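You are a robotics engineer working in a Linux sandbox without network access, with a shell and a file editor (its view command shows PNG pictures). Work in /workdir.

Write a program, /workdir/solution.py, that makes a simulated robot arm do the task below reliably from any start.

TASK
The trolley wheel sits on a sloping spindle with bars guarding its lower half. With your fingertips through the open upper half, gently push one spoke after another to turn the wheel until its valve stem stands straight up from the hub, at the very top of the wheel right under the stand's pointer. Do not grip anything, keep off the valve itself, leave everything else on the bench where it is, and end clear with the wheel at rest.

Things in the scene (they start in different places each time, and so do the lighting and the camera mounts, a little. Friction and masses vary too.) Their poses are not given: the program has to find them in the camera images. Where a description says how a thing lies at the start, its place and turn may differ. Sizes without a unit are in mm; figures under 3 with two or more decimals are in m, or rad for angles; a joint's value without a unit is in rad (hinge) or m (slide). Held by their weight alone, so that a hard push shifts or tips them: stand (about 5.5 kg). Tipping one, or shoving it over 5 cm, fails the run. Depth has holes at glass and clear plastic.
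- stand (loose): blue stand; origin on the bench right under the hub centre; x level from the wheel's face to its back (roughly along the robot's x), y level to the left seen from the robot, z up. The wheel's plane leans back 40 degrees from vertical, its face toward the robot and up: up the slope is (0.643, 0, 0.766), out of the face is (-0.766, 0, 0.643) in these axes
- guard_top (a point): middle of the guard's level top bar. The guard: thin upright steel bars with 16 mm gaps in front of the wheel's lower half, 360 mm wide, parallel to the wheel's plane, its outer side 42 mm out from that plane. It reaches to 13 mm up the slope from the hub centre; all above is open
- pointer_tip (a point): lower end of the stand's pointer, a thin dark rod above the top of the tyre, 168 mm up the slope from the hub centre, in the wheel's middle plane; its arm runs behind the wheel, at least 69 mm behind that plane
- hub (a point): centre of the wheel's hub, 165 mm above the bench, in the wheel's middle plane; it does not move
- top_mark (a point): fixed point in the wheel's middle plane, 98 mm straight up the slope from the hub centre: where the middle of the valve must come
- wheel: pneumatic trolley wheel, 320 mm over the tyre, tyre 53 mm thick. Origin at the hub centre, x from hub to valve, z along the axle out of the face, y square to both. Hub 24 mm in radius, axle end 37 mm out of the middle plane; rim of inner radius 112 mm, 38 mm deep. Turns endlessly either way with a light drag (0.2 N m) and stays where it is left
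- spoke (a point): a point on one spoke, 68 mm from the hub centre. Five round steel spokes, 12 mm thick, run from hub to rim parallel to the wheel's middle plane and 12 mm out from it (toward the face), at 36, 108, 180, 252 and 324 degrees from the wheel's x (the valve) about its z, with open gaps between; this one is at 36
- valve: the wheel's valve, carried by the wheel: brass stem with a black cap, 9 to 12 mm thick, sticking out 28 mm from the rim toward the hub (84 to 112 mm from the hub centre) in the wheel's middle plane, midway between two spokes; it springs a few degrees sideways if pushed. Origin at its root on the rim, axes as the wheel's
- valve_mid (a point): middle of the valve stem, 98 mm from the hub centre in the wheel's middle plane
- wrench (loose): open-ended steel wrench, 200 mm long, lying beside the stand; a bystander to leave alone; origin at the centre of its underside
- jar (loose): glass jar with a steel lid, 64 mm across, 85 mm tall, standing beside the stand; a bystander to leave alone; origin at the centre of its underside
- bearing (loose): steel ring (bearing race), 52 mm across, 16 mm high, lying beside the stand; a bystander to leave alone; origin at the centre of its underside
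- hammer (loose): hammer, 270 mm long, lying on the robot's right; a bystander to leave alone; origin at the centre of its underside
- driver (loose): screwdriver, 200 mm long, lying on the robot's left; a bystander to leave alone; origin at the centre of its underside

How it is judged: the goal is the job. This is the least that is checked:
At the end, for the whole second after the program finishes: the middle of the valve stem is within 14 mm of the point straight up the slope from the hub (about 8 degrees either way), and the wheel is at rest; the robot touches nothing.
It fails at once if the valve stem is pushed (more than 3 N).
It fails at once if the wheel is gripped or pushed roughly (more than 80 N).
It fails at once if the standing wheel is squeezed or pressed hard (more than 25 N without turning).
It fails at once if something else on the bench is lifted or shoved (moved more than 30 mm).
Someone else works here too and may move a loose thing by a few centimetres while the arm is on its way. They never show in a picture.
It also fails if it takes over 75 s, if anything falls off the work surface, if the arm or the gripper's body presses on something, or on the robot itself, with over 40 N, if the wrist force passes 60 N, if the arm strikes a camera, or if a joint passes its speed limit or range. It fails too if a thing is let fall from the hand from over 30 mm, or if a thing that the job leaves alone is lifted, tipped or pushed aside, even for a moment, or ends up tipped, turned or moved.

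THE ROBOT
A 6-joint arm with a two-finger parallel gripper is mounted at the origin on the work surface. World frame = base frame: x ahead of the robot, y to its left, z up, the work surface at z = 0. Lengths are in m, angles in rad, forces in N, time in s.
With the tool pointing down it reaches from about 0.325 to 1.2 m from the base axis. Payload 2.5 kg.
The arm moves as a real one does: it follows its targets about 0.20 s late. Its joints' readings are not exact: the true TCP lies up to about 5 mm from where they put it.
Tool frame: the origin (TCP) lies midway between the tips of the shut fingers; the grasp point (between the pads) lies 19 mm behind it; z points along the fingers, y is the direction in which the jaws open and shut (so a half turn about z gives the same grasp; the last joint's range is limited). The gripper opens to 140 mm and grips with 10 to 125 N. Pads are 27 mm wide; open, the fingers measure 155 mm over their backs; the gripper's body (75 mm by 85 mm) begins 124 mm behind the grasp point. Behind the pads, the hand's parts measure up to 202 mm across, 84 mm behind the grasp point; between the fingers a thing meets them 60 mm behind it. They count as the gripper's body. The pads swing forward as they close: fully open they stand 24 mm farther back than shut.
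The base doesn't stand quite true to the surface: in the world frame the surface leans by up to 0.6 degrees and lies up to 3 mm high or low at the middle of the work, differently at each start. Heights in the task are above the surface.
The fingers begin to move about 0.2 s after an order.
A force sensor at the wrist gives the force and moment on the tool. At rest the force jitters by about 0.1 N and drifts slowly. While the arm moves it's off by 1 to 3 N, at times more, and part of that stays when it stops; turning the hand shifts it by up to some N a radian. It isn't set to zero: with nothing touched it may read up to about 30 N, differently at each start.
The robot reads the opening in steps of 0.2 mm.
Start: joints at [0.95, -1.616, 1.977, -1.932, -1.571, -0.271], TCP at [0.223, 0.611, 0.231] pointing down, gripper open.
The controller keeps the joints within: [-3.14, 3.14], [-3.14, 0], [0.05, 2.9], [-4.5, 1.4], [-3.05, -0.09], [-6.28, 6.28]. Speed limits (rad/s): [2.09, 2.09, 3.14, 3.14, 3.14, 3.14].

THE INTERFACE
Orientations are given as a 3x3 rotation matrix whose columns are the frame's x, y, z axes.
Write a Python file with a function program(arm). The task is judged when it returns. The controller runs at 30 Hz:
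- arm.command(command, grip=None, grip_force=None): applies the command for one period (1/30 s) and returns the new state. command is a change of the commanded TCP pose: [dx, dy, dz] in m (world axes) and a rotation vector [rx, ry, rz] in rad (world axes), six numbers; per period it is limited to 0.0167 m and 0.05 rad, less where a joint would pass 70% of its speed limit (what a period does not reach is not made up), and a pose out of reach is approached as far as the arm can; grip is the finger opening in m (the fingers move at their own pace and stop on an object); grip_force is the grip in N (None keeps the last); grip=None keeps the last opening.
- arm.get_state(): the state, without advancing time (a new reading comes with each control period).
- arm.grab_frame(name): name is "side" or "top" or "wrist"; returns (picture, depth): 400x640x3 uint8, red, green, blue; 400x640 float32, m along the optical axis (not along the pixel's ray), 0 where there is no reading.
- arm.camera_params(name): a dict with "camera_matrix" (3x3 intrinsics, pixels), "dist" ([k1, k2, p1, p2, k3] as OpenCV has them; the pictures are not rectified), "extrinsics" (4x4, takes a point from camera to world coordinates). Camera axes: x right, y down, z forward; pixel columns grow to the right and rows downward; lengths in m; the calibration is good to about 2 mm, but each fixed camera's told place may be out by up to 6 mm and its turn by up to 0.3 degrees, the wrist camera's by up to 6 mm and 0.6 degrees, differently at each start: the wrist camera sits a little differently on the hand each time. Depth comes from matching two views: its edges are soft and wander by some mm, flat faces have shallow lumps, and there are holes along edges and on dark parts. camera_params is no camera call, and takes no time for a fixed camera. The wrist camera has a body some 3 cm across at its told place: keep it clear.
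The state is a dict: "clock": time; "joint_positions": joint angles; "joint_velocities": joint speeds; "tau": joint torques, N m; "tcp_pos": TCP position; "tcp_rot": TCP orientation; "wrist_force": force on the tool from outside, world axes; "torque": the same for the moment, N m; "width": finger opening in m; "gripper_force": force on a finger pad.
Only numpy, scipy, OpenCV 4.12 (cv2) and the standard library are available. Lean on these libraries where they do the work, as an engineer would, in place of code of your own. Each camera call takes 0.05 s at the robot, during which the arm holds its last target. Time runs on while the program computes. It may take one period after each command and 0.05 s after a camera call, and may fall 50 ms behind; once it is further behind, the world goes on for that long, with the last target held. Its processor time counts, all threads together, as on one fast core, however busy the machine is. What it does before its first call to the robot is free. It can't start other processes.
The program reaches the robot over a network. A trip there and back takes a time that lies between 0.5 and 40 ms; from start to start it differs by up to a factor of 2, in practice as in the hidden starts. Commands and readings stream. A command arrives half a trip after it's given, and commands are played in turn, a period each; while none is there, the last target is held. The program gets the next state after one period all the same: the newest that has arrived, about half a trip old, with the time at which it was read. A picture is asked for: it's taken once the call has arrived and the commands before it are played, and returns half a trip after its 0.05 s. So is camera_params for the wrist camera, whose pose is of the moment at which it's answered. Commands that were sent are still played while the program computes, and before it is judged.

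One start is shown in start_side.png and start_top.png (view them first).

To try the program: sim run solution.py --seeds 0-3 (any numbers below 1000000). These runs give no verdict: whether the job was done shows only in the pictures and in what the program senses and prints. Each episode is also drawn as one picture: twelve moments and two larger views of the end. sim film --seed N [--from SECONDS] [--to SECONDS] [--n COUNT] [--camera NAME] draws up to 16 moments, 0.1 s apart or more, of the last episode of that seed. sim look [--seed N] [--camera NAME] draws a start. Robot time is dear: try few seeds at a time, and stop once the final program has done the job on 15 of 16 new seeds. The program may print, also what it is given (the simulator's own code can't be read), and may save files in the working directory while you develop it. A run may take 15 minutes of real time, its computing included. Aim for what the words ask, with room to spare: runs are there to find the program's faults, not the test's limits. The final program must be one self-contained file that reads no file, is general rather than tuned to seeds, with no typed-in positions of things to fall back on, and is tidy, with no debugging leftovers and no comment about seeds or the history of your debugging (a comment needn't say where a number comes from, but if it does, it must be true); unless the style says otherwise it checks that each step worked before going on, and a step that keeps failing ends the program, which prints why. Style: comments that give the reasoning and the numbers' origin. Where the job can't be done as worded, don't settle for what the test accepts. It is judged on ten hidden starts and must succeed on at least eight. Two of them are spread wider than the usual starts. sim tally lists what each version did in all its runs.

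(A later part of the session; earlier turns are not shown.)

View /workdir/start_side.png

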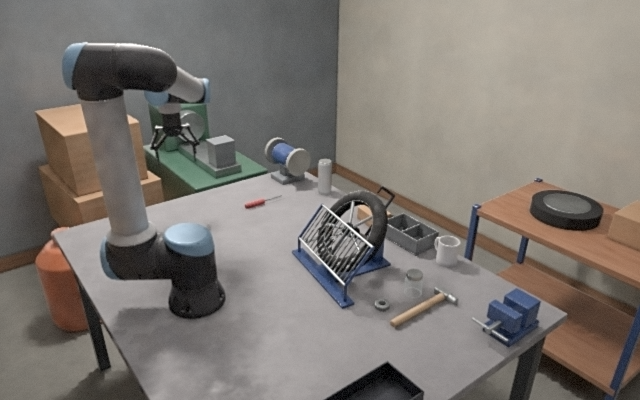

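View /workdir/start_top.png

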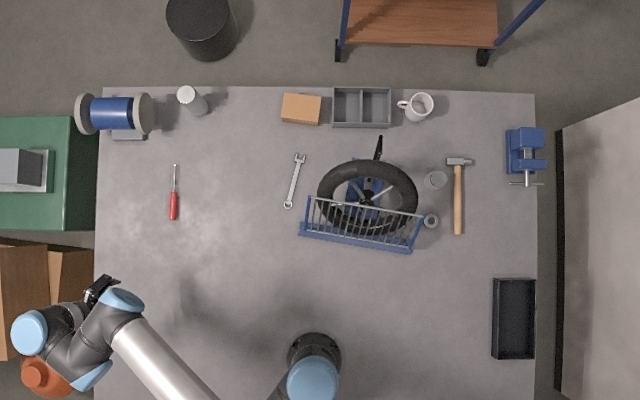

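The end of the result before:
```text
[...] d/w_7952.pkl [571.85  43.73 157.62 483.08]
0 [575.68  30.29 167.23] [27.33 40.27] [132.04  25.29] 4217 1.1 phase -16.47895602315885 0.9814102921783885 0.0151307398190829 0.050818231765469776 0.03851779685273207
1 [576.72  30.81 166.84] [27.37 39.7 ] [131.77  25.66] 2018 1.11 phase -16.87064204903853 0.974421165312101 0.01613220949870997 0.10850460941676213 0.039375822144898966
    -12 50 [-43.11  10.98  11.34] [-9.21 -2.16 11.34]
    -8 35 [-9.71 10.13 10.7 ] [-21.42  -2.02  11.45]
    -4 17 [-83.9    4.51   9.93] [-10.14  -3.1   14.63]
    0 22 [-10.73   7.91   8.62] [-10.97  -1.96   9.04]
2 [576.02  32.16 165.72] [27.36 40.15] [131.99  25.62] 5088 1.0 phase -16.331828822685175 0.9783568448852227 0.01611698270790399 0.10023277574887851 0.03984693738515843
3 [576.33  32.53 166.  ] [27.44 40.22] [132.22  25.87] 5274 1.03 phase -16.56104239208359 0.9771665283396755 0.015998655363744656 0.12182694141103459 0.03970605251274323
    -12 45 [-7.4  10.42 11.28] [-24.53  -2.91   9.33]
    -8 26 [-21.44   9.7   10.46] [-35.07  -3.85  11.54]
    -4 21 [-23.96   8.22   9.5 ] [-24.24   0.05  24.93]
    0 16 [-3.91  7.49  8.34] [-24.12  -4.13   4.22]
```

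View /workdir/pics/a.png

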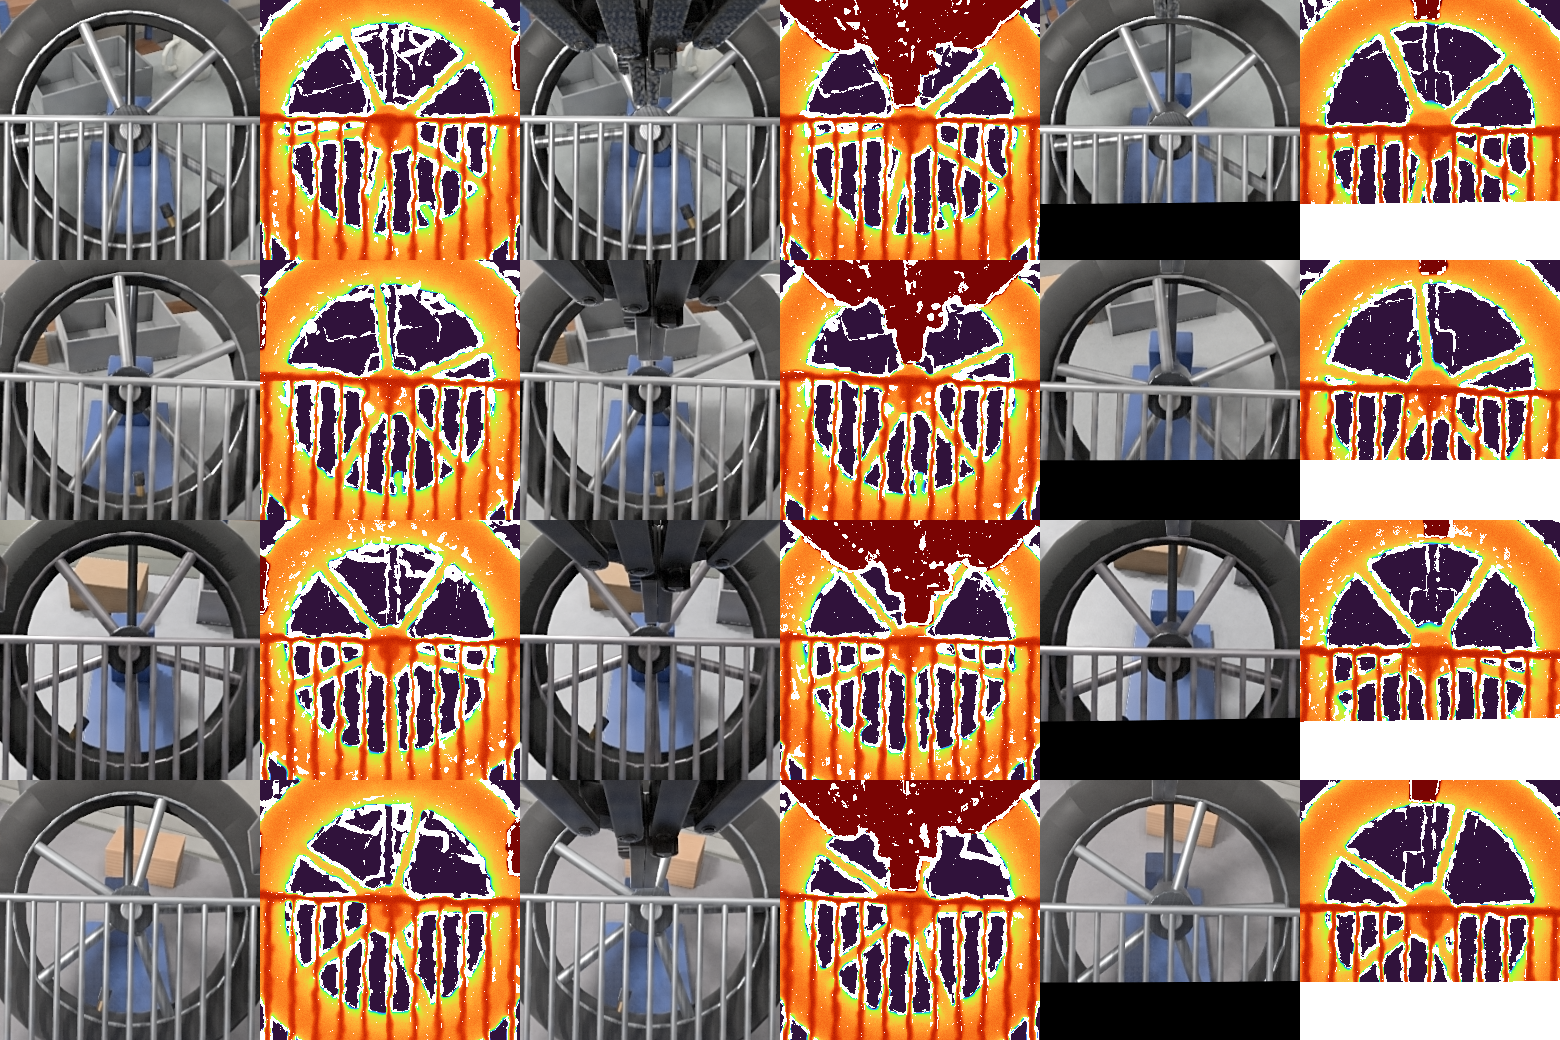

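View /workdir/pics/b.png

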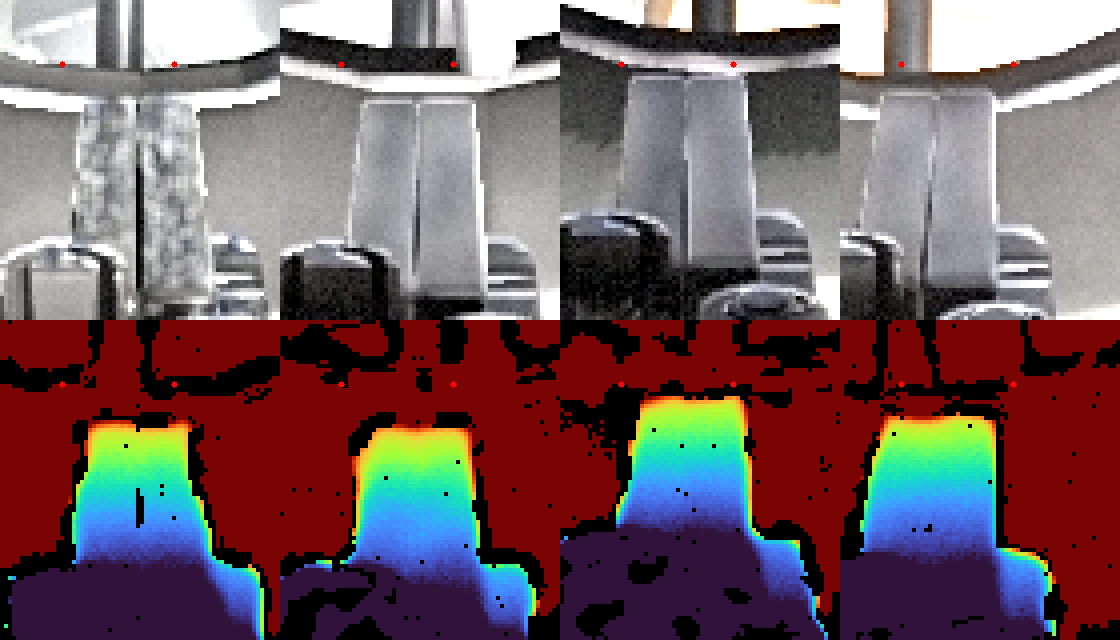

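```bash
cd /workdir; cat > solution.py <<'E'
"""Turn the trolley wheel, spoke by spoke, until its valve stands at the top.

The top camera finds the wheel roughly.  From then on the wrist camera measures
it afresh before every stroke, and the shut fingertips push one spoke at a time
along an arc in the open upper half.  Everything is measured in depth, so the
lighting does not matter.

Wheel frame: origin at the hub; u to the right as the robot sees the face, v up
the slope, w out of the face.  It does not turn with the wheel.  Angles on the
wheel run from the top, positive anticlockwise (to the left).  Units: m, rad, N, s.
"""
from dataclasses import dataclass

import cv2
import numpy as np
from scipy.ndimage import gaussian_filter
from scipy.optimize import least_squares
from scipy.spatial.transform import Rotation

DEG = np.pi / 180
RATE = 30                     # control periods per second

# The wheel and the stand, from the task's description.
LEAN = 40 * DEG
HUB_HEIGHT = 0.165
TYRE_TUBE = 0.0265            # half the tyre's 53 mm thickness
TYRE_RING = 0.160 - TYRE_TUBE
PITCH = 72 * DEG              # five spokes
SPOKE_RADIUS = 0.006
SPOKE_W = 0.012
OPEN_V = 0.025                # the guard ends at v = 13 mm; the rest allows for soft depth edges

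# The shut fingertips: 27 mm wide (given), 15 mm thick (measured in wrist pictures).
TIP_HALF_WIDTH = 0.0135
TIP_HALF_THICK = 0.0075

# The hand points 20 degrees more steeply than the axle.  That leans the fingers
# away from the guard and keeps the arm from folding up against its own base.
TILT = 20 * DEG
# On this radius the fingertips' corners stay 13 mm short of the valve (which
# begins at 84 mm) and 15 mm off the hub, whichever gap they are in.
PUSH_RADIUS = 0.057
PUSH_ARC = 55 * DEG           # either side of the top; at its ends the guard is 14 mm away
RUN_UP = 11 * DEG             # the fingers go in this far (11 mm) behind the spoke
TIP_W = -0.002                # even the tilted tip's higher corner is 9 mm past the spoke's axis
HOVER_W = 0.065               # 23 mm outside the guard, the outermost part of the stand

# TCP places for pictures, in the wheel frame.  From the first the fingers cover
# none of the open half.  The other two look through the guard; 90 mm apart, they
# shift its bars by half their spacing, so no bar hides the valve from both.
MAIN_VIEW = (0.0, 0.130, 0.110)
GUARD_VIEWS = ((-0.045, 0.055, 0.100), (0.045, 0.055, 0.100))

# Force limits.  Turning takes 0.2 N m / 57 mm = 3.5 N, the sensor is off by up to
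# 3 N in motion, and 25 N on a standing wheel is too much.
FREE_LIMIT = 15.0
ENTRY_LIMIT = 7.0
PUSH_LIMIT = 14.0

GOOD_ENOUGH = 2.5 * DEG       # under a third of the 8 degrees allowed
MAX_SETBACKS = 4
LAST_STROKE_START = 61.0      # a stroke and its check take about 10 s of the 75 s


class Setback(Exception):
    """A step did not work; the hand is clear of the wheel and may try again."""


def wrap(angle, period=2 * np.pi):
    return (angle + period / 2) % period - period / 2


def ease(seconds):
    """Progress from 0 to 1, one value a period, starting and ending at rest."""
    count = max(2, int(np.ceil(seconds * RATE)))
    return (1 - np.cos(np.pi * np.arange(1, count + 1) / count)) / 2


def slope_axes(yaw, lean):
    """Columns u, v, w in world axes, for a face turned by yaw and leaning back by lean."""
    s, c = np.sin(lean), np.cos(lean)
    return Rotation.from_euler("z", yaw).as_matrix() @ np.array([[0, s, -c], [-1, 0, 0], [0, c, s]])


@dataclass
class Wheel:
    hub: np.ndarray
    yaw: float
    lean: float = LEAN

    def to_local(self, points):
        return (points - self.hub) @ slope_axes(self.yaw, self.lean)

    def to_world(self, points):
        return self.hub + np.asarray(points) @ slope_axes(self.yaw, self.lean).T

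    def hand_rotation(self):
        """Jaws level, camera (on the tool's +x side) below the fingers: it then faces the wheel."""
        u, v, w = slope_axes(self.yaw, self.lean + TILT).T
        return Rotation.from_matrix(np.column_stack([-v, -u, -w]))

    def moved_from(self, other):
        """Roughly how far the middle of the wheel lies from another estimate of it."""
        return np.linalg.norm(self.hub - other.hub) + PUSH_RADIUS * abs(self.yaw - other.yaw)


# ---------------------------------------------------------------- seeing

class View:
    """One depth picture with its camera; shift corrects the camera's told place."""

    def __init__(self, arm, name, shift=0.0):
        _, self.depth = arm.grab_frame(name)
        params = arm.camera_params(name)
        self.matrix, self.dist = params["camera_matrix"], params["dist"]
        self.axes = params["extrinsics"][:3, :3]
        self.origin = params["extrinsics"][:3, 3] + shift

    def points(self, step):
        """World points of every step-th pixel that has a reading."""
        rows, cols = np.nonzero(self.depth[::step, ::step])
        rows, cols = rows * step, cols * step
        pixels = np.column_stack([cols, rows]).astype(float)
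        rays = cv2.undistortPoints(pixels[:, None], self.matrix, self.dist)[:, 0]
        depth = self.depth[rows, cols].astype(float)[:, None]
        return self.origin + np.hstack([rays * depth, depth]) @ self.axes.T

    def depth_beyond(self, points):
        """How far behind each world point the camera sees a surface (NaN: no reading)."""
        local = (points - self.origin) @ self.axes
        pixels, _ = cv2.projectPoints(local, np.zeros(3), np.zeros(3), self.matrix, self.dist)
        seen = cv2.remap(self.depth, pixels.astype(np.float32), None, cv2.INTER_NEAREST)[:, 0]
        return np.where(seen > 0, seen - local[:, 2], np.nan)


def vote_for_wheel(points):
    """Rough wheel pose from anywhere in the arm's reach, by a Hough vote.

    The lean and the hub's height are known, so for each yaw a point on the tyre's
    face tells, by its height alone, the two places where the hub can be.
    """
    face_w, cell = 0.020, 0.010
    xs, ys = np.arange(0.25, 1.2, cell), np.arange(-0.7, 0.7, cell)
    v = (points[:, 2] - HUB_HEIGHT - face_w * np.sin(LEAN)) / np.cos(LEAN)
    usable = (v > -0.05) & (v < TYRE_RING)      # lower down are the guard and the clutter
    points, v = points[usable], v[usable]
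    u = np.sqrt(TYRE_RING ** 2 - v ** 2)
    offsets = np.vstack([np.column_stack([side * u, v, np.full_like(v, face_w)]) for side in (1, -1)])
    best_votes, best = 0.0, None
    for yaw in np.arange(-70, 71, 5) * DEG:
        hubs = np.vstack([points, points]) - offsets @ slope_axes(yaw, LEAN).T
        votes = gaussian_filter(np.histogram2d(hubs[:, 0], hubs[:, 1], [xs, ys])[0], 1.2)
        i, j = np.unravel_index(votes.argmax(), votes.shape)
        if votes[i, j] > best_votes:
            best_votes = votes[i, j]
            best = Wheel(np.array([xs[i] + cell / 2, ys[j] + cell / 2, HUB_HEIGHT]), yaw)
    if best is None:
        raise Setback("nothing of the wheel's height is in view")
    return best


def fit_tyre(points, guess, max_scatter):
    """Refine a wheel pose by fitting a torus to the tyre above the guard."""
    def misfit(x, pts):
        u, v, w = Wheel(x[:3], x[3], x[4]).to_local(pts).T
        return np.hypot(np.hypot(u, v) - TYRE_RING, w) - TYRE_TUBE

    x = np.r_[guess.hub, guess.yaw, guess.lean]
    for gate in (0.030, 0.015, 0.008, 0.008):
        above_guard = Wheel(x[:3], x[3], x[4]).to_local(points)[:, 1] > OPEN_V
        tyre = points[above_guard & (np.abs(misfit(x, points)) < gate)]
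        if len(tyre) < 300:
            raise Setback("too little of the tyre is in view")
        tyre = tyre[::max(1, len(tyre) // 1500)]
        x = least_squares(misfit, x, args=(tyre,), loss="soft_l1", f_scale=0.002, max_nfev=20).x
    # The bench's tilt and the cameras' errors stay well inside these bounds.
    if (misfit(x, tyre).std() > max_scatter or abs(x[2] - HUB_HEIGHT) > 0.020
            or abs(x[4] - LEAN) > 6 * DEG):
        raise Setback("what is in view does not fit the tyre")
    return Wheel(x[:3], x[3], x[4])


def spoke_phase(points, wheel):
    """Angle of the spoke nearest the top: the mean, modulo 72 degrees, of all open spokes."""
    u, v, w = wheel.to_local(points).T
    radius = np.hypot(u, v)
    on_spoke = (radius > 0.040) & (radius < 0.100) & (v > OPEN_V) & (w > 0.008) & (w < 0.026)
    angles = np.arctan2(-u, v)[on_spoke]
    if len(angles) < 60:
        raise Setback("no spokes are in view")
    phase = np.angle(np.exp(5j * angles).sum()) / 5
    # The valve's front may reach into this slab; drop what lies off the spokes.
    offsets = wrap(angles - phase, PITCH)
    close = np.abs(offsets) < 14 * DEG
    if close.mean() < 0.7:
        raise Setback("the spokes do not stand out")
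    return phase + offsets[close].mean()


def valve_evidence(view, wheel, gaps):
    """For each gap's middle, from -1 (the camera sees through it) to 1 (a stem is there).

    Pixels that a bar or a finger covers, and holes, count neither way.
    """
    # Samples on the stem's front, short of its tip (84 mm) and of the rim's soft edge.
    along, across = (a.ravel() for a in np.meshgrid(np.linspace(0.087, 0.103, 12),
                                                    np.linspace(-0.003, 0.003, 5)))
    evidence = []
    for gap in gaps:
        s, c = np.sin(gap), np.cos(gap)
        stem = np.column_stack([across * c - along * s, across * s + along * c, np.full_like(along, 0.004)])
        beyond = view.depth_beyond(wheel.to_world(stem))
        evidence.append(np.mean((beyond > -0.008) & (beyond < 0.018)) - np.mean(beyond > 0.035))
    return np.array(evidence)


def camera_offset(view, state):
    """The wrist camera's mounting error across the fingers, in tool axes.

    The side of the shut pads is in view and its true place on the hand is known;
    what is measured after this correction lies right relative to the fingertips.
    """
    x, y, z = ((view.points(1) - state["tcp_pos"]) @ state["tcp_rot"]).T
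    pads = (z > -0.035) & (z < -0.010) & (np.abs(y) < 0.020) & (np.abs(x - TIP_HALF_WIDTH) < 0.012)
    if pads.sum() < 100:
        raise Setback("the fingertips are not in view")
    side = np.median(x[pads])
    flat = pads & (np.abs(x - side) < 0.0015)
    return np.array([TIP_HALF_WIDTH - side, -np.percentile(y[flat], [10, 90]).mean(), 0.0])


# ---------------------------------------------------------------- moving

class Hand:
    """Smooth moves of the shut hand, each watched by the wrist's force sensor."""

    def __init__(self, arm):
        self.arm = arm
        self.state = arm.get_state()
        self.take_stock()

    def take_stock(self):
        """At rest and touching nothing: the target is the reading, and the force is zero."""
        self.pos = self.state["tcp_pos"].copy()
        self.rot = Rotation.from_matrix(self.state["tcp_rot"])
        self.force_zero = self.state["wrist_force"].copy()

    def step(self, pos, rot):
        change = np.r_[pos - self.pos, (rot * self.rot.inv()).as_rotvec()]
        self.state = self.arm.command(change, grip=0.0, grip_force=20.0)
        self.pos, self.rot = pos, rot

    def hold(self, seconds):
        for _ in range(round(seconds * RATE)):
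            self.step(self.pos, self.rot)

    def settle(self):
        """Wait out the arm's 0.2 s lag and the network's, then until the joints stand."""
        self.hold(0.3)
        for _ in range(RATE):
            if np.abs(self.state["joint_velocities"]).max() < 0.005:
                break
            self.step(self.pos, self.rot)
        self.take_stock()

    def follow(self, poses, limit):
        """Play the poses; on too much force, go back along them and raise a Setback."""
        trail = [(self.pos, self.rot)]
        for pose in poses:
            self.step(*pose)
            trail.append(pose)
            force = np.linalg.norm(self.state["wrist_force"] - self.force_zero)
            if force > limit:
                # The target leads the arm by some 7 periods, so undo twice that, quickly.
                for earlier in trail[::-1][:15:2]:
                    self.step(*earlier)
                raise Setback(f"the hand met {force:.0f} N where {limit:.0f} N is the most expected")

    def move(self, pos, rot=None, speed=0.15, limit=FREE_LIMIT, lift=0.0):
        """Straight move at a mean speed (and 0.5 rad/s at most), arched upward by lift."""
        turn = np.zeros(3) if rot is None else (rot * self.rot.inv()).as_rotvec()
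        way = pos - self.pos
        seconds = max(0.4, np.linalg.norm(way) / speed, np.linalg.norm(turn) / 0.5)
        self.follow([(self.pos + a * way + [0, 0, 4 * a * (1 - a) * lift],
                      Rotation.from_rotvec(a * turn) * self.rot) for a in ease(seconds)], limit)


def contact_lag(spoke):
    """Angle between a spoke and the middle of the fingertips when they touch it.

    Seen along the fingers, the tips are a rectangle and the spoke is a 12 mm band,
    foreshortened by the hand's tilt.
    """
    across, up = np.cos(spoke) * np.cos(TILT), np.sin(spoke)
    reach = SPOKE_RADIUS * np.hypot(across, up) + TIP_HALF_THICK * abs(across) + TIP_HALF_WIDTH * abs(up)
    return np.arcsin(reach / np.cos(TILT) / PUSH_RADIUS)


def plan_stroke(phase, wanted):
    """Finger angles (entry, touch, end) and the wheel's turn for one stroke toward wanted.

    Planned for an anticlockwise turn and mirrored for a clockwise one.  It takes the
    rearmost spoke that the fingers can get behind, which allows the longest push.
    """
    side = np.sign(wanted)
    spoke = next(s for s in wrap(side * phase, PITCH) + PITCH * np.arange(2)
                 if s - contact_lag(s) - RUN_UP >= -PUSH_ARC)
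    stops = spoke + np.linspace(0, abs(wanted), 200)
    stop = max(s for s in stops if s - contact_lag(s) <= PUSH_ARC)
    touch, end = spoke - contact_lag(spoke), stop - contact_lag(stop)
    return side * np.array([touch - RUN_UP, touch, end, stop - spoke])


def finger_place(wheel, angle, tip_w=TIP_W):
    """TCP, at height tip_w, for fingers whose axis crosses the spokes' plane on the push arc."""
    slant = (tip_w - SPOKE_W) * np.tan(TILT)
    return wheel.to_world([-PUSH_RADIUS * np.sin(angle), PUSH_RADIUS * np.cos(angle) + slant, tip_w])


# ---------------------------------------------------------------- the job

class Job:
    def __init__(self, arm):
        self.arm = arm
        self.hand = Hand(arm)
        self.wheel = None
        self.offset = None

    def wrist_view(self):
        return View(self.arm, "wrist", self.hand.rot.apply(self.offset))

    def approach(self):
        """Find the wheel from above, bring the hand before it and calibrate the wrist camera."""
        if self.wheel is None:
            points = View(self.arm, "top").points(1)
            # From 1.5 m up the tyre's depth scatters by some 3 mm.
            self.wheel = fit_tyre(points, vote_for_wheel(points), max_scatter=0.005)
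        # The arch carries the hand over the tyre, the pointer and all else on the bench.
        self.hand.move(self.wheel.to_world(MAIN_VIEW), self.wheel.hand_rotation(), speed=0.17, lift=0.14)
        self.hand.settle()
        if self.hand.state["width"] > 0.002:
            raise Setback("the fingers did not shut")
        self.offset = camera_offset(View(self.arm, "wrist"), self.hand.state)

    def go_to_view(self, place):
        self.hand.move(self.wheel.to_world(place), self.wheel.hand_rotation())
        self.hand.settle()
        return self.wrist_view()

    def measure(self):
        """Update the wheel's pose from the main view; return that view and the spokes' phase."""
        for _ in range(3):
            view = self.go_to_view(MAIN_VIEW)
            points, before = view.points(2), self.wheel
            # Voting anew finds the stand even if someone has moved it.
            self.wheel = fit_tyre(points, vote_for_wheel(points[::4]), max_scatter=0.0025)
            if self.wheel.moved_from(before) < 0.012:
                return view, spoke_phase(points, self.wheel)
        raise Setback("the stand does not stay in one place")

    def find_valve(self, view, phase):
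        """The valve's angle, and whether it was seen beyond doubt.

        A doubtful answer is still the best way to turn: that brings the gap into the open.
        """
        gaps = wrap(phase + PITCH * (np.arange(5) + 0.5))
        evidence = valve_evidence(view, self.wheel, gaps)
        for place in GUARD_VIEWS:
            second, first = np.sort(evidence)[-2:]
            if first > 0.5 and second < 0.1:
                break
            evidence += valve_evidence(self.go_to_view(place), self.wheel, gaps)
        second, first = np.sort(evidence)[-2:]
        return gaps[evidence.argmax()], first > 0.5 and second < first - 0.4

    def sweep(self, start, end, seconds):
        self.hand.follow([(finger_place(self.wheel, start + a * (end - start)), self.hand.rot)
                          for a in ease(seconds)], PUSH_LIMIT)

    def stroke(self, phase, wanted):
        """Push one spoke as far toward the wanted turn as the opening allows; return the turn."""
        hand, wheel = self.hand, self.wheel
        entry, touch, end, turn = plan_stroke(phase, wanted)
        side = np.sign(turn)
        hand.move(finger_place(wheel, entry, HOVER_W), wheel.hand_rotation())
        hand.settle()
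        if fit_tyre(self.wrist_view().points(2), wheel, max_scatter=0.0025).moved_from(wheel) > 0.006:
            raise Setback("the stand has moved since it was measured")
        try:
            hand.move(finger_place(wheel, entry), speed=0.05, limit=ENTRY_LIMIT)
            # Meet the spoke at a crawl, so that the wheel is not knocked ahead...
            met = touch + side * min(2 * DEG, abs(end - touch))
            self.sweep(entry, met, 0.9)
            # ...and brake more gently than its drag does, so that it never coasts on.
            self.sweep(met, end, 0.5 + abs(end - met) / 0.7)
            hand.hold(0.2)
            # Leave the spoke before drawing out, or the pads would drag it.
            self.sweep(end, end - side * 7 * DEG, 0.4)
        finally:
            way_out = (HOVER_W - wheel.to_local(hand.pos)[2]) / np.cos(TILT)
            hand.move(hand.pos - hand.rot.apply([0, 0, way_out]), speed=0.10, limit=np.inf)
        return turn

    def at_rest(self, phase):
        self.hand.hold(0.5)
        later = spoke_phase(self.wrist_view().points(2), self.wheel)
        return abs(wrap(later - phase, PITCH)) < 0.7 * DEG

    def run(self):
        """Measure, push, and measure again until the valve is up; return how it ended."""
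        setbacks, expected = 0, None
        while True:
            try:
                if self.offset is None:
                    self.approach()
                view, phase = self.measure()
                valve, sure = self.find_valve(view, phase)
                now = self.hand.state["clock"]
                print(f"{now:4.1f} s: valve at {valve / DEG:+.1f} deg{'' if sure else ' (in doubt)'}")
                if abs(valve) < GOOD_ENOUGH:
                    if sure and self.at_rest(phase):
                        return "Done: the valve is at the top, the wheel at rest and the hand clear."
                    raise Setback("the valve could not be confirmed at rest at the top")
                if now > LAST_STROKE_START:
                    return "Stopped: no time is left for another stroke."
                if expected is not None and sure and abs(wrap(valve - expected)) > 10 * DEG:
                    raise Setback("the wheel did not turn as far as it was pushed")
                turn = self.stroke(phase, -valve)
                expected = valve + turn if sure else None
            except Setback as why:
                setbacks, expected = setbacks + 1, None
                if setbacks >= MAX_SETBACKS:
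                    return f"Stopped after {setbacks} setbacks, the last: {why}."
                print(f"Trying again: {why}.")
                self.hand.settle()


def program(arm):
    job = Job(arm)
    print(job.run())
    job.hand.settle()
E
cat > t1.py <<'E'
import pickle,glob,time,numpy as np
from solution import *
np.set_printoptions(precision=2,suppress=True,linewidth=170)
class A:
    def __init__(s,f): s.f=f
    def grab_frame(s,n): return s.f[:2]
    def camera_params(s,n): return s.f[2]
for f in sorted(glob.glob('d/w_*.pkl')):
    o=pickle.load(open(f,'rb'));s0=pickle.load(open(f.replace('w_','s_'),'rb'))
    P=View(A(s0['top']),'').points(1);print(fit_tyre(P,vote_for_wheel(P),.005))
    for k in (1,2,3): off=camera_offset(View(A(o['v'][k]),''),o['v'][k][3]);print(off*1000)
    sh=o['v'][3][3]['tcp_rot']@off
    t=time.process_time();v=View(A(o['v'][3]),'',sh);P=v.points(2);g=vote_for_wheel(P[::4]);w=fit_tyre(P,g,.0025);ph=spoke_phase(P,w);print(g,w,ph/DEG,time.process_time()-t)
    gaps=wrap(ph+PITCH*(np.arange(5)+.5));print(gaps/DEG)
    for k in range(4):
        v=View(A(o['v'][k]),'',sh);print(valve_evidence(v,w,gaps),fit_tyre(v.points(2),w,.0025).moved_from(w))
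for ph in range(-36,37,6): print(ph,plan_stroke(ph*DEG,3.)/DEG,plan_stroke(ph*DEG,-.1)/DEG)
E
python3 t1.py
```

```text
Wheel(hub=array([ 0.59, -0.08,  0.16]), yaw=np.float64(-0.4850200087732202), lean=np.float64(0.7140386158068858))
[ 3.97 -3.06  0.  ]
[ 3.51 -2.97  0.  ]
[ 3.92 -2.66  0.  ]
Wheel(hub=array([ 0.59, -0.08,  0.17]), yaw=np.float64(-0.5235987755982988), lean=0.6981317007977318) Wheel(hub=array([ 0.59, -0.09,  0.16]), yaw=np.float64(-0.49670039922662335), lean=np.float64(0.7015837233531738)) 24.499035448792622 0.38186633000000025
[  60.5  132.5 -155.5  -83.5  -11.5]
[-0.9  -0.3   0.77  0.   -0.73] 0.0016237148522080923
[-0.85 -0.28  0.88  0.    0.  ] 0.0014097003496743481
[-0.93 -0.58  0.98 -0.48 -0.3 ] 0.0006063469146103202
[-0.95 -0.57  0.   -0.92 -0.9 ] 7.84205655020276e-05
Wheel(hub=array([ 0.58, -0.08,  0.16]), yaw=np.float64(-0.31070163007017043), lean=np.float64(0.6451178657952149))
[ 4.49 -2.72  0.  ]
[ 4.66 -2.88  0.  ]
[ 4.54 -2.83  0.  ]
Wheel(hub=array([ 0.58, -0.07,  0.17]), yaw=np.float64(-0.3490658503988659), lean=0.6981317007977318) Wheel(hub=array([ 0.57, -0.08,  0.16]), yaw=np.float64(-0.319818828336019), lean=np.float64(0.7023094158125877)) 6.130918079207613 0.47818523699999993
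[  42.13  114.13 -173.87 -101.87  -29.87]
[-0.83 -0.65  0.92 -0.53 -0.7 ] 0.00206547005674839
[-0.72 -0.62  0.77 -0.5  -0.6 ] 0.0020723478529964877
[-0.88 -0.68  0.42 -0.83 -0.85] 0.0011447563901031514
[-0.98 -0.8   0.   -0.58 -1.  ] 0.00022734330107654783
Wheel(hub=array([0.55, 0.01, 0.17]), yaw=np.float64(0.1574911032257947), lean=np.float64(0.6555760215947163))
[ 0.02 -1.55  0.  ]
[ 0.16 -1.84  0.  ]
[ 0.17 -1.86  0.  ]
Wheel(hub=array([0.55, 0.02, 0.17]), yaw=np.float64(0.17453292519943295), lean=0.6981317007977318) Wheel(hub=array([0.55, 0.02, 0.16]), yaw=np.float64(0.13675339273056245), lean=np.float64(0.6862355405072528)) -33.09671208931617 0.46765171299999864
[   2.9   74.9  146.9 -141.1  -69.1]
[-0.52 -0.83  0.22 -0.82 -1.  ] 0.002602018063265386
[ 0.   -0.83  0.2  -0.92 -1.  ] 0.002203639484962786
[-0.1  -0.92  0.25 -0.78 -0.95] 0.0009715194924981045
[-0.55 -0.93  0.   -0.03 -0.95] 5.160971650606325e-12
Wheel(hub=array([0.57, 0.04, 0.16]), yaw=np.float64(0.48447362698950047), lean=np.float64(0.6749509077787853))
[2.22 2.4  0.  ]
[2.23 1.96 0.  ]
[2.38 2.49 0.  ]
Wheel(hub=array([0.57, 0.04, 0.17]), yaw=np.float64(0.4363323129985824), lean=0.6981317007977318) Wheel(hub=array([0.57, 0.03, 0.16]), yaw=np.float64(0.47861907679855625), lean=np.float64(0.7030066371218691)) -16.85165781887001 0.44689928599999895
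[  19.15   91.15  163.15 -124.85  -52.85]
[-0.67 -0.37  0.2  -0.2  -0.63] 0.002544539685319562
[ 0.   -0.2   0.13 -0.15 -0.47] 0.0021720359734845453
[-0.77 -0.4   0.13  0.03 -0.92] 0.0009834501263331105
[-0.97 -0.03  0.   -0.02 -0.9 ] 0.0001251022674748488
-36 [ 3.76 14.76 54.74 41.46] [ -3.76 -14.76 -19.75  -5.73]
-30 [ 8.99 19.99 54.69 35.41] [  1.3   -9.7  -14.53  -5.73]
-24 [-54.22 -43.22  54.3  101.06] [ 6.22 -4.78 -9.47 -5.73]
-18 [-47.   -36.    54.25  95.01] [11.   -0.   -4.57 -5.73]
-12 [-39.66 -28.66  54.2   88.97] [15.66  4.66  0.21 -5.73]
-6 [-32.22 -21.22  54.15  82.92] [20.22  9.22  4.87 -5.73]
0 [-24.7  -13.7   54.11  76.87] [24.7  13.7   9.42 -5.73]
6 [-20.22  -9.22  54.98  71.69] [32.22 21.22 14.04 -5.73]
12 [-15.66  -4.66  54.93  65.65] [39.66 28.66 21.56 -5.73]
18 [-11.     0.    54.88  59.6 ] [47.   36.   28.99 -5.73]
24 [-6.22  4.78 54.84 53.55] [54.22 43.22 36.32 -5.73]
30 [-1.3   9.7  54.79 47.51] [ -8.99 -19.99 -25.15  -5.73]
36 [ 3.76 14.76 54.74 41.46] [ -3.76 -14.76 -19.75  -5.73]
```

```bash
cd /workdir; cat > dbg_tail.py <<'E'

import pickle
_program=program; _ve=valve_evidence; _follow=Hand.follow
def valve_evidence(view,wheel,gaps):
    e=_ve(view,wheel,gaps); print('     ev',np.round(gaps/DEG),np.round(e,2),np.round(wheel.hub*1000),round(wheel.yaw/DEG,1)); return e
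class Rec:
    def __init__(s,a): s.a=a; s.st=[]; s.fr=[]
    def command(s,*a,**k): r=s.a.command(*a,**k); s.st.append(r); return r
    def get_state(s): return s.a.get_state()
    def grab_frame(s,n): s.last=s.a.grab_frame(n); return s.last
    def camera_params(s,n): c=s.a.camera_params(n); s.fr.append((*s.last,c,s.a.get_state())); return c
def follow(self,poses,limit):
    n=len(self.arm.st); _follow(self,poses,limit)
    F=np.array([np.linalg.norm(s['wrist_force']-self.force_zero) for s in self.arm.st[n:]]); FL.append((limit,round(float(F.max()),1)))
Hand.follow=follow; FL=[]
def program(arm):
    r=Rec(arm)
    try: _program(r)
    finally:
        for l in (FREE_LIMIT,ENTRY_LIMIT,PUSH_LIMIT): print('  lim',l,[f for a,f in FL if a==l])
        k=int(abs(r.fr[0][2]['extrinsics'][0,3])*1e6)%10000; print('id',k)
        pickle.dump((r.st,r.fr),open(f'/workdir/d/r_{k}.pkl','wb'))
E
cat solution.py dbg_tail.py > dbg.py; sim run dbg.py --seeds 0-2
```

```text
seed 0: ran (63.66 s, 0.17 s of it while the program computed)
  peaks (forces smoothed over 0.04 s; joint_speed as a share of its limit): {'wrist_N': 11.17, 'joint_speed': 0.32}
  printed:
         ev [  61.  133. -155.  -83.  -11.] [-0.97 -0.65  0.   -1.   -0.98] [589. -86. 164.] -28.5
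         ev [  61.  133. -155.  -83.  -11.] [-0.95 -0.08  0.77 -0.67 -0.08] [589. -86. 164.] -28.5
     7.2 s: valve at -155.3 deg
         ev [  38.  110. -178. -106.  -34.] [-1.   -0.77  0.    0.73 -1.  ] [589. -86. 164.] -28.5
    14.8 s: valve at -105.7 deg
         ev [  39.  111. -177. -105.  -33.] [-1.   -0.73  0.   -0.68  0.72] [588. -86. 164.] -28.5
    23.0 s: valve at -33.5 deg
         ev [  68.  140. -148.  -76.   -4.] [-0.93 -0.6   0.   -0.97  0.97] [589. -86. 164.] -28.5
    30.0 s: valve at -3.9 deg
         ev [  68.  140. -148.  -76.   -4.] [-0.93 -0.6  -0.07 -1.    0.95] [589. -86. 164.] -28.5
    36.4 s: valve at -3.9 deg
         ev [  68.  140. -148.  -76.   -4.] [-0.98 -0.6  -0.03 -1.    0.9 ] [588. -86. 164.] -28.5
    42.7 s: valve at -3.7 deg
         ev [  68.  140. -148.  -76.   -4.] [-0.95 -0.63  0.   -1.    0.9 ] [588. -86. 164.] -28.6
    49.1 s: valve at -3.9 deg
         ev [  68.  140. -148.  -76.   -4.] [-0.98 -0.47 -0.03 -0.98  0.92] [589. -86. 164.] -28.5
    55.5 s: valve at -4.0 deg
         ev [  68.  140. -148.  -76.   -4.] [-0.92 -0.7  -0.02 -1.    0.92] [589. -86. 164.] -28.5
    61.9 s: valve at -4.0 deg
    Stopped: no time is left for another stroke.
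      lim 15.0 [1.9, 0.3, 1.5, 1.8, 1.5, 1.8, 1.8, 1.8, 1.6, 1.6, 1.4, 1.9, 1.9, 2.2, 1.7, 2.1, 1.5, 1.8, 1.7]
      lim 7.0 [1.0, 0.8, 1.1, 0.7, 0.9, 1.0, 1.0, 1.1]
      lim 14.0 [0.7, 12.9, 5.3, 0.8, 12.3, 6.0, 0.7, 9.5, 6.0, 0.6, 3.6, 4.4, 0.8, 3.5, 4.4, 0.8, 3.0, 3.6, 0.6, 4.0, 4.7, 0.6, 3.4, 4.2]
    id 3086
seed 1: ran (33.36 s, 0.1 s of it while the program computed)
  peaks (forces smoothed over 0.04 s; joint_speed as a share of its limit): {'wrist_N': 10.93, 'joint_speed': 0.43}
  printed:
         ev [  19.   91.  163. -125.  -53.] [-0.98  0.05  0.    0.1  -1.  ] [573.  33. 163.] 27.3
         ev [  19.   91.  163. -125.  -53.] [ 0.   -0.4   0.62 -0.25 -0.92] [573.  33. 163.] 27.3
     8.3 s: valve at +163.0 deg
         ev [  30.  102.  174. -114.  -42.] [-1.    0.55  0.   -0.73 -1.  ] [573.  33. 163.] 27.3
    16.1 s: valve at +102.0 deg
         ev [  31.  103.  175. -113.  -41.] [ 0.75 -0.53  0.   -0.75 -0.93] [573.  33. 163.] 27.3
    24.1 s: valve at +30.8 deg
         ev [   2.   74.  146. -142.  -70.] [ 0.92 -0.9   0.02 -0.48 -0.95] [573.  33. 163.] 27.3
    31.1 s: valve at +2.4 deg
    Done: the valve is at the top, the wheel at rest and the hand clear.
      lim 15.0 [2.0, 0.4, 0.8, 1.6, 1.5, 2.2, 1.9, 1.5, 1.9, 1.6]
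      lim 7.0 [1.1, 0.7, 0.9]
      lim 14.0 [2.9, 12.3, 6.4, 6.8, 12.7, 6.3, 5.5, 8.7, 5.9]
    id 7952
seed 2: ran (32.55 s, 0.13 s of it while the program computed)
  peaks (forces smoothed over 0.04 s; joint_speed as a share of its limit): {'wrist_N': 11.09, 'joint_speed': 0.37}
  printed:
         ev [  42.  114. -174. -102.  -30.] [-1.   -0.52  0.   -0.62 -1.  ] [574. -78. 159.] -18.3
         ev [  42.  114. -174. -102.  -30.] [ 0.   -0.67  0.9  -0.88 -0.92] [574. -78. 159.] -18.3
     7.1 s: valve at -173.6 deg
         ev [  39.  111. -177. -105.  -33.] [-0.98 -0.7   0.    0.67 -1.  ] [574. -78. 159.] -18.4
    15.2 s: valve at -105.1 deg
         ev [  39.  111. -177. -105.  -33.] [-0.98 -0.62  0.   -0.75  0.82] [574. -78. 159.] -18.4
    23.3 s: valve at -33.1 deg
         ev [  70.  142. -146.  -74.   -2.] [-0.9  -0.43 -0.13 -0.98  0.85] [574. -78. 159.] -18.4
    30.3 s: valve at -1.6 deg
    Done: the valve is at the top, the wheel at rest and the hand clear.
      lim 15.0 [1.5, 0.3, 1.7, 1.4, 1.7, 1.9, 1.4, 1.7, 1.6]
      lim 7.0 [0.9, 1.1, 0.9]
      lim 14.0 [8.3, 11.2, 6.7, 7.8, 11.7, 6.1, 8.0, 9.9, 6.0]
    id 4057
seed 0 drawn, picture: /workdir/pics/film_11_0.png
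seed 1 drawn, picture: /workdir/pics/film_11_1.png
seed 2 drawn, picture: /workdir/pics/film_11_2.png
3 run
```

```bash
cd /workdir; cat > t2.py <<'E'
import pickle,sys,numpy as np
from solution import *
np.set_printoptions(precision=1,suppress=True,linewidth=170)
st,fr=pickle.load(open(f'd/r_{sys.argv[1]}.pkl','rb'))
class A:
    def __init__(s,f): s.f=f
    def grab_frame(s,n): return s.f[:2]
    def camera_params(s,n): return s.f[2]
off=camera_offset(View(A(fr[1]),''),fr[1][3]);print(off*1000)
P=View(A(fr[2]),'',fr[2][3]['tcp_rot']@off).points(2);w=fit_tyre(P,vote_for_wheel(P[::4]),.0025);Ax=slope_axes(w.yaw,w.lean)
t0,t1=map(float,sys.argv[2:4]);z=None
for s in st[::3]:
    if t0<s['clock']<t1:
        q=w.to_local(s['tcp_pos']);z=s['wrist_force'] if z is None else z;f=(s['wrist_force']-z)@Ax;a=np.arctan2(-q[0],q[1]+.005)
        print(round(s['clock'],1),q*1000,round(a/DEG,1),'tan,rad,w',np.array([-f[0]*np.cos(a)-f[1]*np.sin(a),-f[0]*np.sin(a)+f[1]*np.cos(a),f[2]]),round(s['width']*1000,1),round(s['gripper_force'],1))
E
python3 t2.py 3086 16 22;python3 t2.py 3086 32 35
```

```bash
cd /workdir; sim film --seed 0 --from 17.5 --to 21.5 --n 9 --camera wrist
```

```text
[ 3.9 -3.2  0. ]
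16.1 [22.5 71.9 65.1] -16.3 tan,rad,w [0. 0. 0.] -0.0 0.0
16.2 [22.5 71.9 65.1] -16.3 tan,rad,w [ 0.1 -0.1  0.2] -0.0 0.0
16.3 [22.5 71.7 64.4] -16.4 tan,rad,w [0.  0.1 0.2] 0.0 0.0
16.4 [22.5 71.1 62.8] -16.5 tan,rad,w [-0.2  0.3  0.3] -0.0 0.0
16.5 [22.5 70.1 59.8] -16.7 tan,rad,w [-0.3  0.4  0.5] -0.0 0.0
16.6 [22.5 68.5 55.5] -17.0 tan,rad,w [-0.4  0.   0.3] -0.0 0.0
16.7 [22.5 66.5 50.1] -17.5 tan,rad,w [-0.2  0.1  0.5] 0.0 0.0
16.8 [22.5 64.3 43.8] -18.0 tan,rad,w [-0.  -0.1  0.5] -0.0 0.0
16.9 [22.5 61.7 36.9] -18.7 tan,rad,w [-0.1  0.5  0.1] -0.0 0.0
17.0 [22.5 59.1 29.8] -19.4 tan,rad,w [-0.6  0.1  0. ] -0.0 0.0
17.1 [22.5 56.5 22.8] -20.1 tan,rad,w [-0.1  0.5  0.1] -0.0 0.0
17.2 [22.5 54.  16.2] -20.9 tan,rad,w [ 0.  -0.   0.5] -0.0 0.0
17.3 [22.5 51.9 10.3] -21.6 tan,rad,w [-0.3  0.1 -0. ] -0.0 0.0
17.4 [22.6 50.   5.4] -22.3 tan,rad,w [-0.6  0.  -0.1] -0.0 0.0
17.5 [22.6 48.7  1.8] -22.8 tan,rad,w [-0.4 -0.2 -0.2] -0.0 0.0
17.6 [22.6 47.9 -0.4] -23.1 tan,rad,w [-0.6 -0.4 -0.2] -0.0 0.0
17.7 [22.4 47.5 -1.4] -23.1 tan,rad,w [-0.4 -0.3  0.1] -0.0 0.0
17.8 [21.8 47.6 -1.8] -22.5 tan,rad,w [-0.5 -0.2  0.2] -0.0 0.0
17.9 [20.8 48.  -2. ] -21.4 tan,rad,w [-0.1 -0.4  0. ] -0.0 0.0
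18.0 [19.2 48.6 -2. ] -19.7 tan,rad,w [-0.2 -0.   0.3] -0.0 0.0
18.1 [17.3 49.2 -2.1] -17.7 tan,rad,w [-0.2  0.  -0. ] -0.0 0.0
18.2 [15.3 49.8 -2.1] -15.6 tan,rad,w [-0.3 -0.1 -0. ] -0.0 0.0
18.3 [13.4 50.3 -2.1] -13.6 tan,rad,w [-0.4  0.   0.1] -0.0 0.0
18.4 [11.9 50.6 -2.1] -12.1 tan,rad,w [-0.3  0.2  0.1] -0.0 0.0
18.5 [11.  50.8 -2.1] -11.1 tan,rad,w [-3.  -0.   0.1] -0.0 1.3
18.6 [10.7 50.8 -2.1] -10.8 tan,rad,w [-6.5  0.4  1.1] -0.0 2.9
18.7 [10.  50.8 -2.1] -10.2 tan,rad,w [-6.1 -0.3  0.8] -0.0 2.8
18.8 [ 8.9 50.9 -2.1] -9.0 tan,rad,w [-6.9 -0.6  1.5] -0.0 3.1
18.9 [ 7.2 51.1 -2.1] -7.3 tan,rad,w [-7.1 -1.4  1.7] -0.0 3.2
19.0 [ 4.9 51.1 -2.1] -5.0 tan,rad,w [-7.9 -2.2  1.9] -0.0 3.3
19.1 [ 2.  51.1 -2.1] -2.1 tan,rad,w [-8.7 -3.6  2.4] -0.0 3.3
19.2 [-1.3 50.8 -2.2] 1.4 tan,rad,w [-8.8 -4.6  2. ] -0.0 3.2
19.3 [-5.3 51.  -2.1] 5.4 tan,rad,w [-7.8 -2.7  0.6] -0.0 3.2
19.4 [-9.1 50.3 -2.2] 9.3 tan,rad,w [-10.9  -5.    0.7] -0.0 4.2
19.5 [-13.4  49.1  -2.2] 13.9 tan,rad,w [-8.6 -5.   0.1] -0.0 3.3
19.6 [-17.9  47.9  -2.2] 18.7 tan,rad,w [-7.9 -4.3 -1. ] -0.0 2.9
19.7 [-22.   46.6  -2.2] 23.1 tan,rad,w [-11.3  -2.7  -3.3] -0.0 5.0
19.8 [-26.3  44.5  -2.2] 28.0 tan,rad,w [-6.2 -3.5 -2.5] -0.0 2.5
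19.9 [-30.4  42.5  -2.2] 32.7 tan,rad,w [-5.5 -1.8 -0.2] -0.0 2.2
20.0 [-33.5  40.4  -2.1] 36.5 tan,rad,w [-9.9 -4.8 -0.1] -0.0 3.5
20.1 [-36.7  37.8  -2.1] 40.6 tan,rad,w [-5.8 -3.5 -1.4] -0.0 2.2
20.2 [-39.3  35.4  -2.1] 44.2 tan,rad,w [-6.6 -3.4 -1.6] -0.0 2.5
20.3 [-41.4  33.3  -2.1] 47.2 tan,rad,w [-6.3 -3.6 -1.7] -0.0 2.4
20.4 [-43.1  31.5  -2.1] 49.7 tan,rad,w [-5.5 -3.5 -1.6] -0.0 2.2
20.5 [-44.3  30.1  -2.1] 51.6 tan,rad,w [-5.2 -3.1 -1.8] -0.0 2.1
20.6 [-45.1  29.1  -2.1] 52.9 tan,rad,w [-4.9 -2.7 -1.8] -0.0 1.9
20.7 [-45.6  28.8  -2.1] 53.4 tan,rad,w [-3.4 -1.5 -3. ] -0.0 1.7
20.8 [-45.7  28.6  -2.1] 53.7 tan,rad,w [-4.5 -1.5 -3.1] -0.0 2.1
20.9 [-45.6  28.7  -2.1] 53.6 tan,rad,w [-3.8 -1.5 -2.9] -0.0 1.8
21.0 [-45.2  29.1  -2.1] 52.9 tan,rad,w [-0.1  0.1 -0.6] -0.0 0.2
21.1 [-44.1  30.5  -2.1] 51.2 tan,rad,w [-0.2 -0.3 -0. ] -0.0 0.0
21.2 [-42.9  32.   -2.1] 49.3 tan,rad,w [-0.2 -0.1 -0.1] -0.0 0.0
21.3 [-42.2  33.   -1.5] 48.0 tan,rad,w [-0.1  0.  -0.5] -0.0 0.0
21.4 [-41.9  34.4   1.9] 46.7 tan,rad,w [-0.  -0.  -0.4] -0.0 0.0
21.5 [-41.8  37.2   9.1] 44.7 tan,rad,w [ 0.4 -0.5 -0.6] -0.0 0.0
21.6 [-41.7  41.3  19.9] 42.0 tan,rad,w [ 0.5 -0.7 -0.3] -0.0 0.0
21.7 [-41.8  46.2  32.6] 39.2 tan,rad,w [ 0.6 -0.3  0.1] -0.0 0.0
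21.8 [-41.8  50.9  45. ] 36.8 tan,rad,w [0.2 0.5 0.7] -0.0 0.0
21.9 [-41.8  54.6  55. ] 35.1 tan,rad,w [-0.6  0.5  0.5] -0.0 0.0
22.0 [-41.6  56.9  61. ] 33.9 tan,rad,w [0.8 0.  0.2] -0.0 0.0
[ 3.9 -3.2  0. ]
32.1 [-0.3 63.4 29.9] 0.3 tan,rad,w [-0.  0.  0.] -0.0 0.0
32.2 [-0.3 60.8 22.8] 0.3 tan,rad,w [-0.2  0.2 -0.1] -0.0 0.0
32.3 [-0.3 58.4 16.2] 0.3 tan,rad,w [-0.1 -0.2 -0.9] -0.0 0.0
32.4 [-0.3 56.2 10.3] 0.3 tan,rad,w [-0.3 -0.2 -0.8] -0.0 0.0
32.5 [-0.3 54.4  5.4] 0.3 tan,rad,w [-0.3 -0.1 -0.3] -0.0 0.0
32.6 [-0.3 53.   1.8] 0.3 tan,rad,w [-0.3 -0.1 -0.6] -0.0 0.0
32.7 [-0.3 52.2 -0.4] 0.3 tan,rad,w [-0.5  0.1 -0.9] -0.0 0.0
32.8 [-0.5 51.8 -1.4] 0.5 tan,rad,w [-0.5  0.3 -0.3] -0.0 0.0
32.9 [-1.1 51.7 -1.8] 1.1 tan,rad,w [-0.5 -0.1 -0.3] -0.0 0.0
33.0 [-2.2 51.6 -2. ] 2.3 tan,rad,w [-0.5 -0.1 -0.7] -0.0 0.0
33.1 [-3.9 51.5 -2. ] 4.0 tan,rad,w [-0.5 -0.1 -0.3] -0.0 0.0
33.2 [-5.9 51.3 -2.1] 5.9 tan,rad,w [-0.   0.1 -0.8] -0.0 0.0
33.3 [-7.9 51.1 -2.1] 8.1 tan,rad,w [-0.2  0.1 -0.9] -0.0 0.0
33.4 [-9.9 50.7 -2.1] 10.0 tan,rad,w [-0.4  0.2 -0.8] -0.0 0.0
33.5 [-11.4  50.4  -2.1] 11.6 tan,rad,w [ 0.  -0.1 -0.6] -0.0 0.0
33.6 [-12.4  50.2  -2.1] 12.6 tan,rad,w [-0.5 -0.  -0.7] -0.0 0.1
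33.7 [-12.8  50.1  -2.1] 13.1 tan,rad,w [-1.3 -0.3 -0.6] -0.0 0.4
33.8 [-13.1  50.1  -2.1] 13.4 tan,rad,w [-1.9 -0.3 -0.5] -0.0 0.7
33.9 [-13.4  50.1  -2.1] 13.7 tan,rad,w [-2.8 -0.3 -0.5] -0.0 1.0
34.0 [-13.6  50.   -2.1] 13.9 tan,rad,w [-3.6 -0.3 -0.4] -0.0 1.4
34.1 [-13.9  49.9  -2.1] 14.2 tan,rad,w [-4.1 -0.2 -0.4] -0.0 1.6
34.2 [-14.   49.9  -2.1] 14.3 tan,rad,w [-4.6 -0.4 -0.1] -0.0 1.8
34.3 [-14.   49.9  -2.1] 14.3 tan,rad,w [-4.7 -0.5 -0. ] -0.0 1.8
34.4 [-13.8  50.   -2.1] 14.1 tan,rad,w [-3.8 -0.2 -0.4] -0.0 1.6
34.5 [-13.   50.2  -2.1] 13.2 tan,rad,w [-1.4 -0.1 -0.5] -0.0 0.5
34.6 [-11.3  50.4  -2.1] 11.5 tan,rad,w [-0.2 -0.4 -0.2] -0.0 0.0
34.7 [-9.4 50.8 -2.1] 9.5 tan,rad,w [-0.3 -0.  -0.3] -0.0 0.0
34.8 [-8.3 51.2 -1.5] 8.4 tan,rad,w [-0.1  0.1 -1.1] -0.0 0.0
34.9 [-7.8 52.3  1.8] 7.7 tan,rad,w [ 0.2 -0.4 -1.1] -0.0 0.0
35.0 [-7.6 55.   9.1] 7.2 tan,rad,w [-0.6 -0.4 -1.5] -0.0 0.0
```

```text
picture: /workdir/pics/part_0_0.png
```

View /workdir/pics/part_0_0.png

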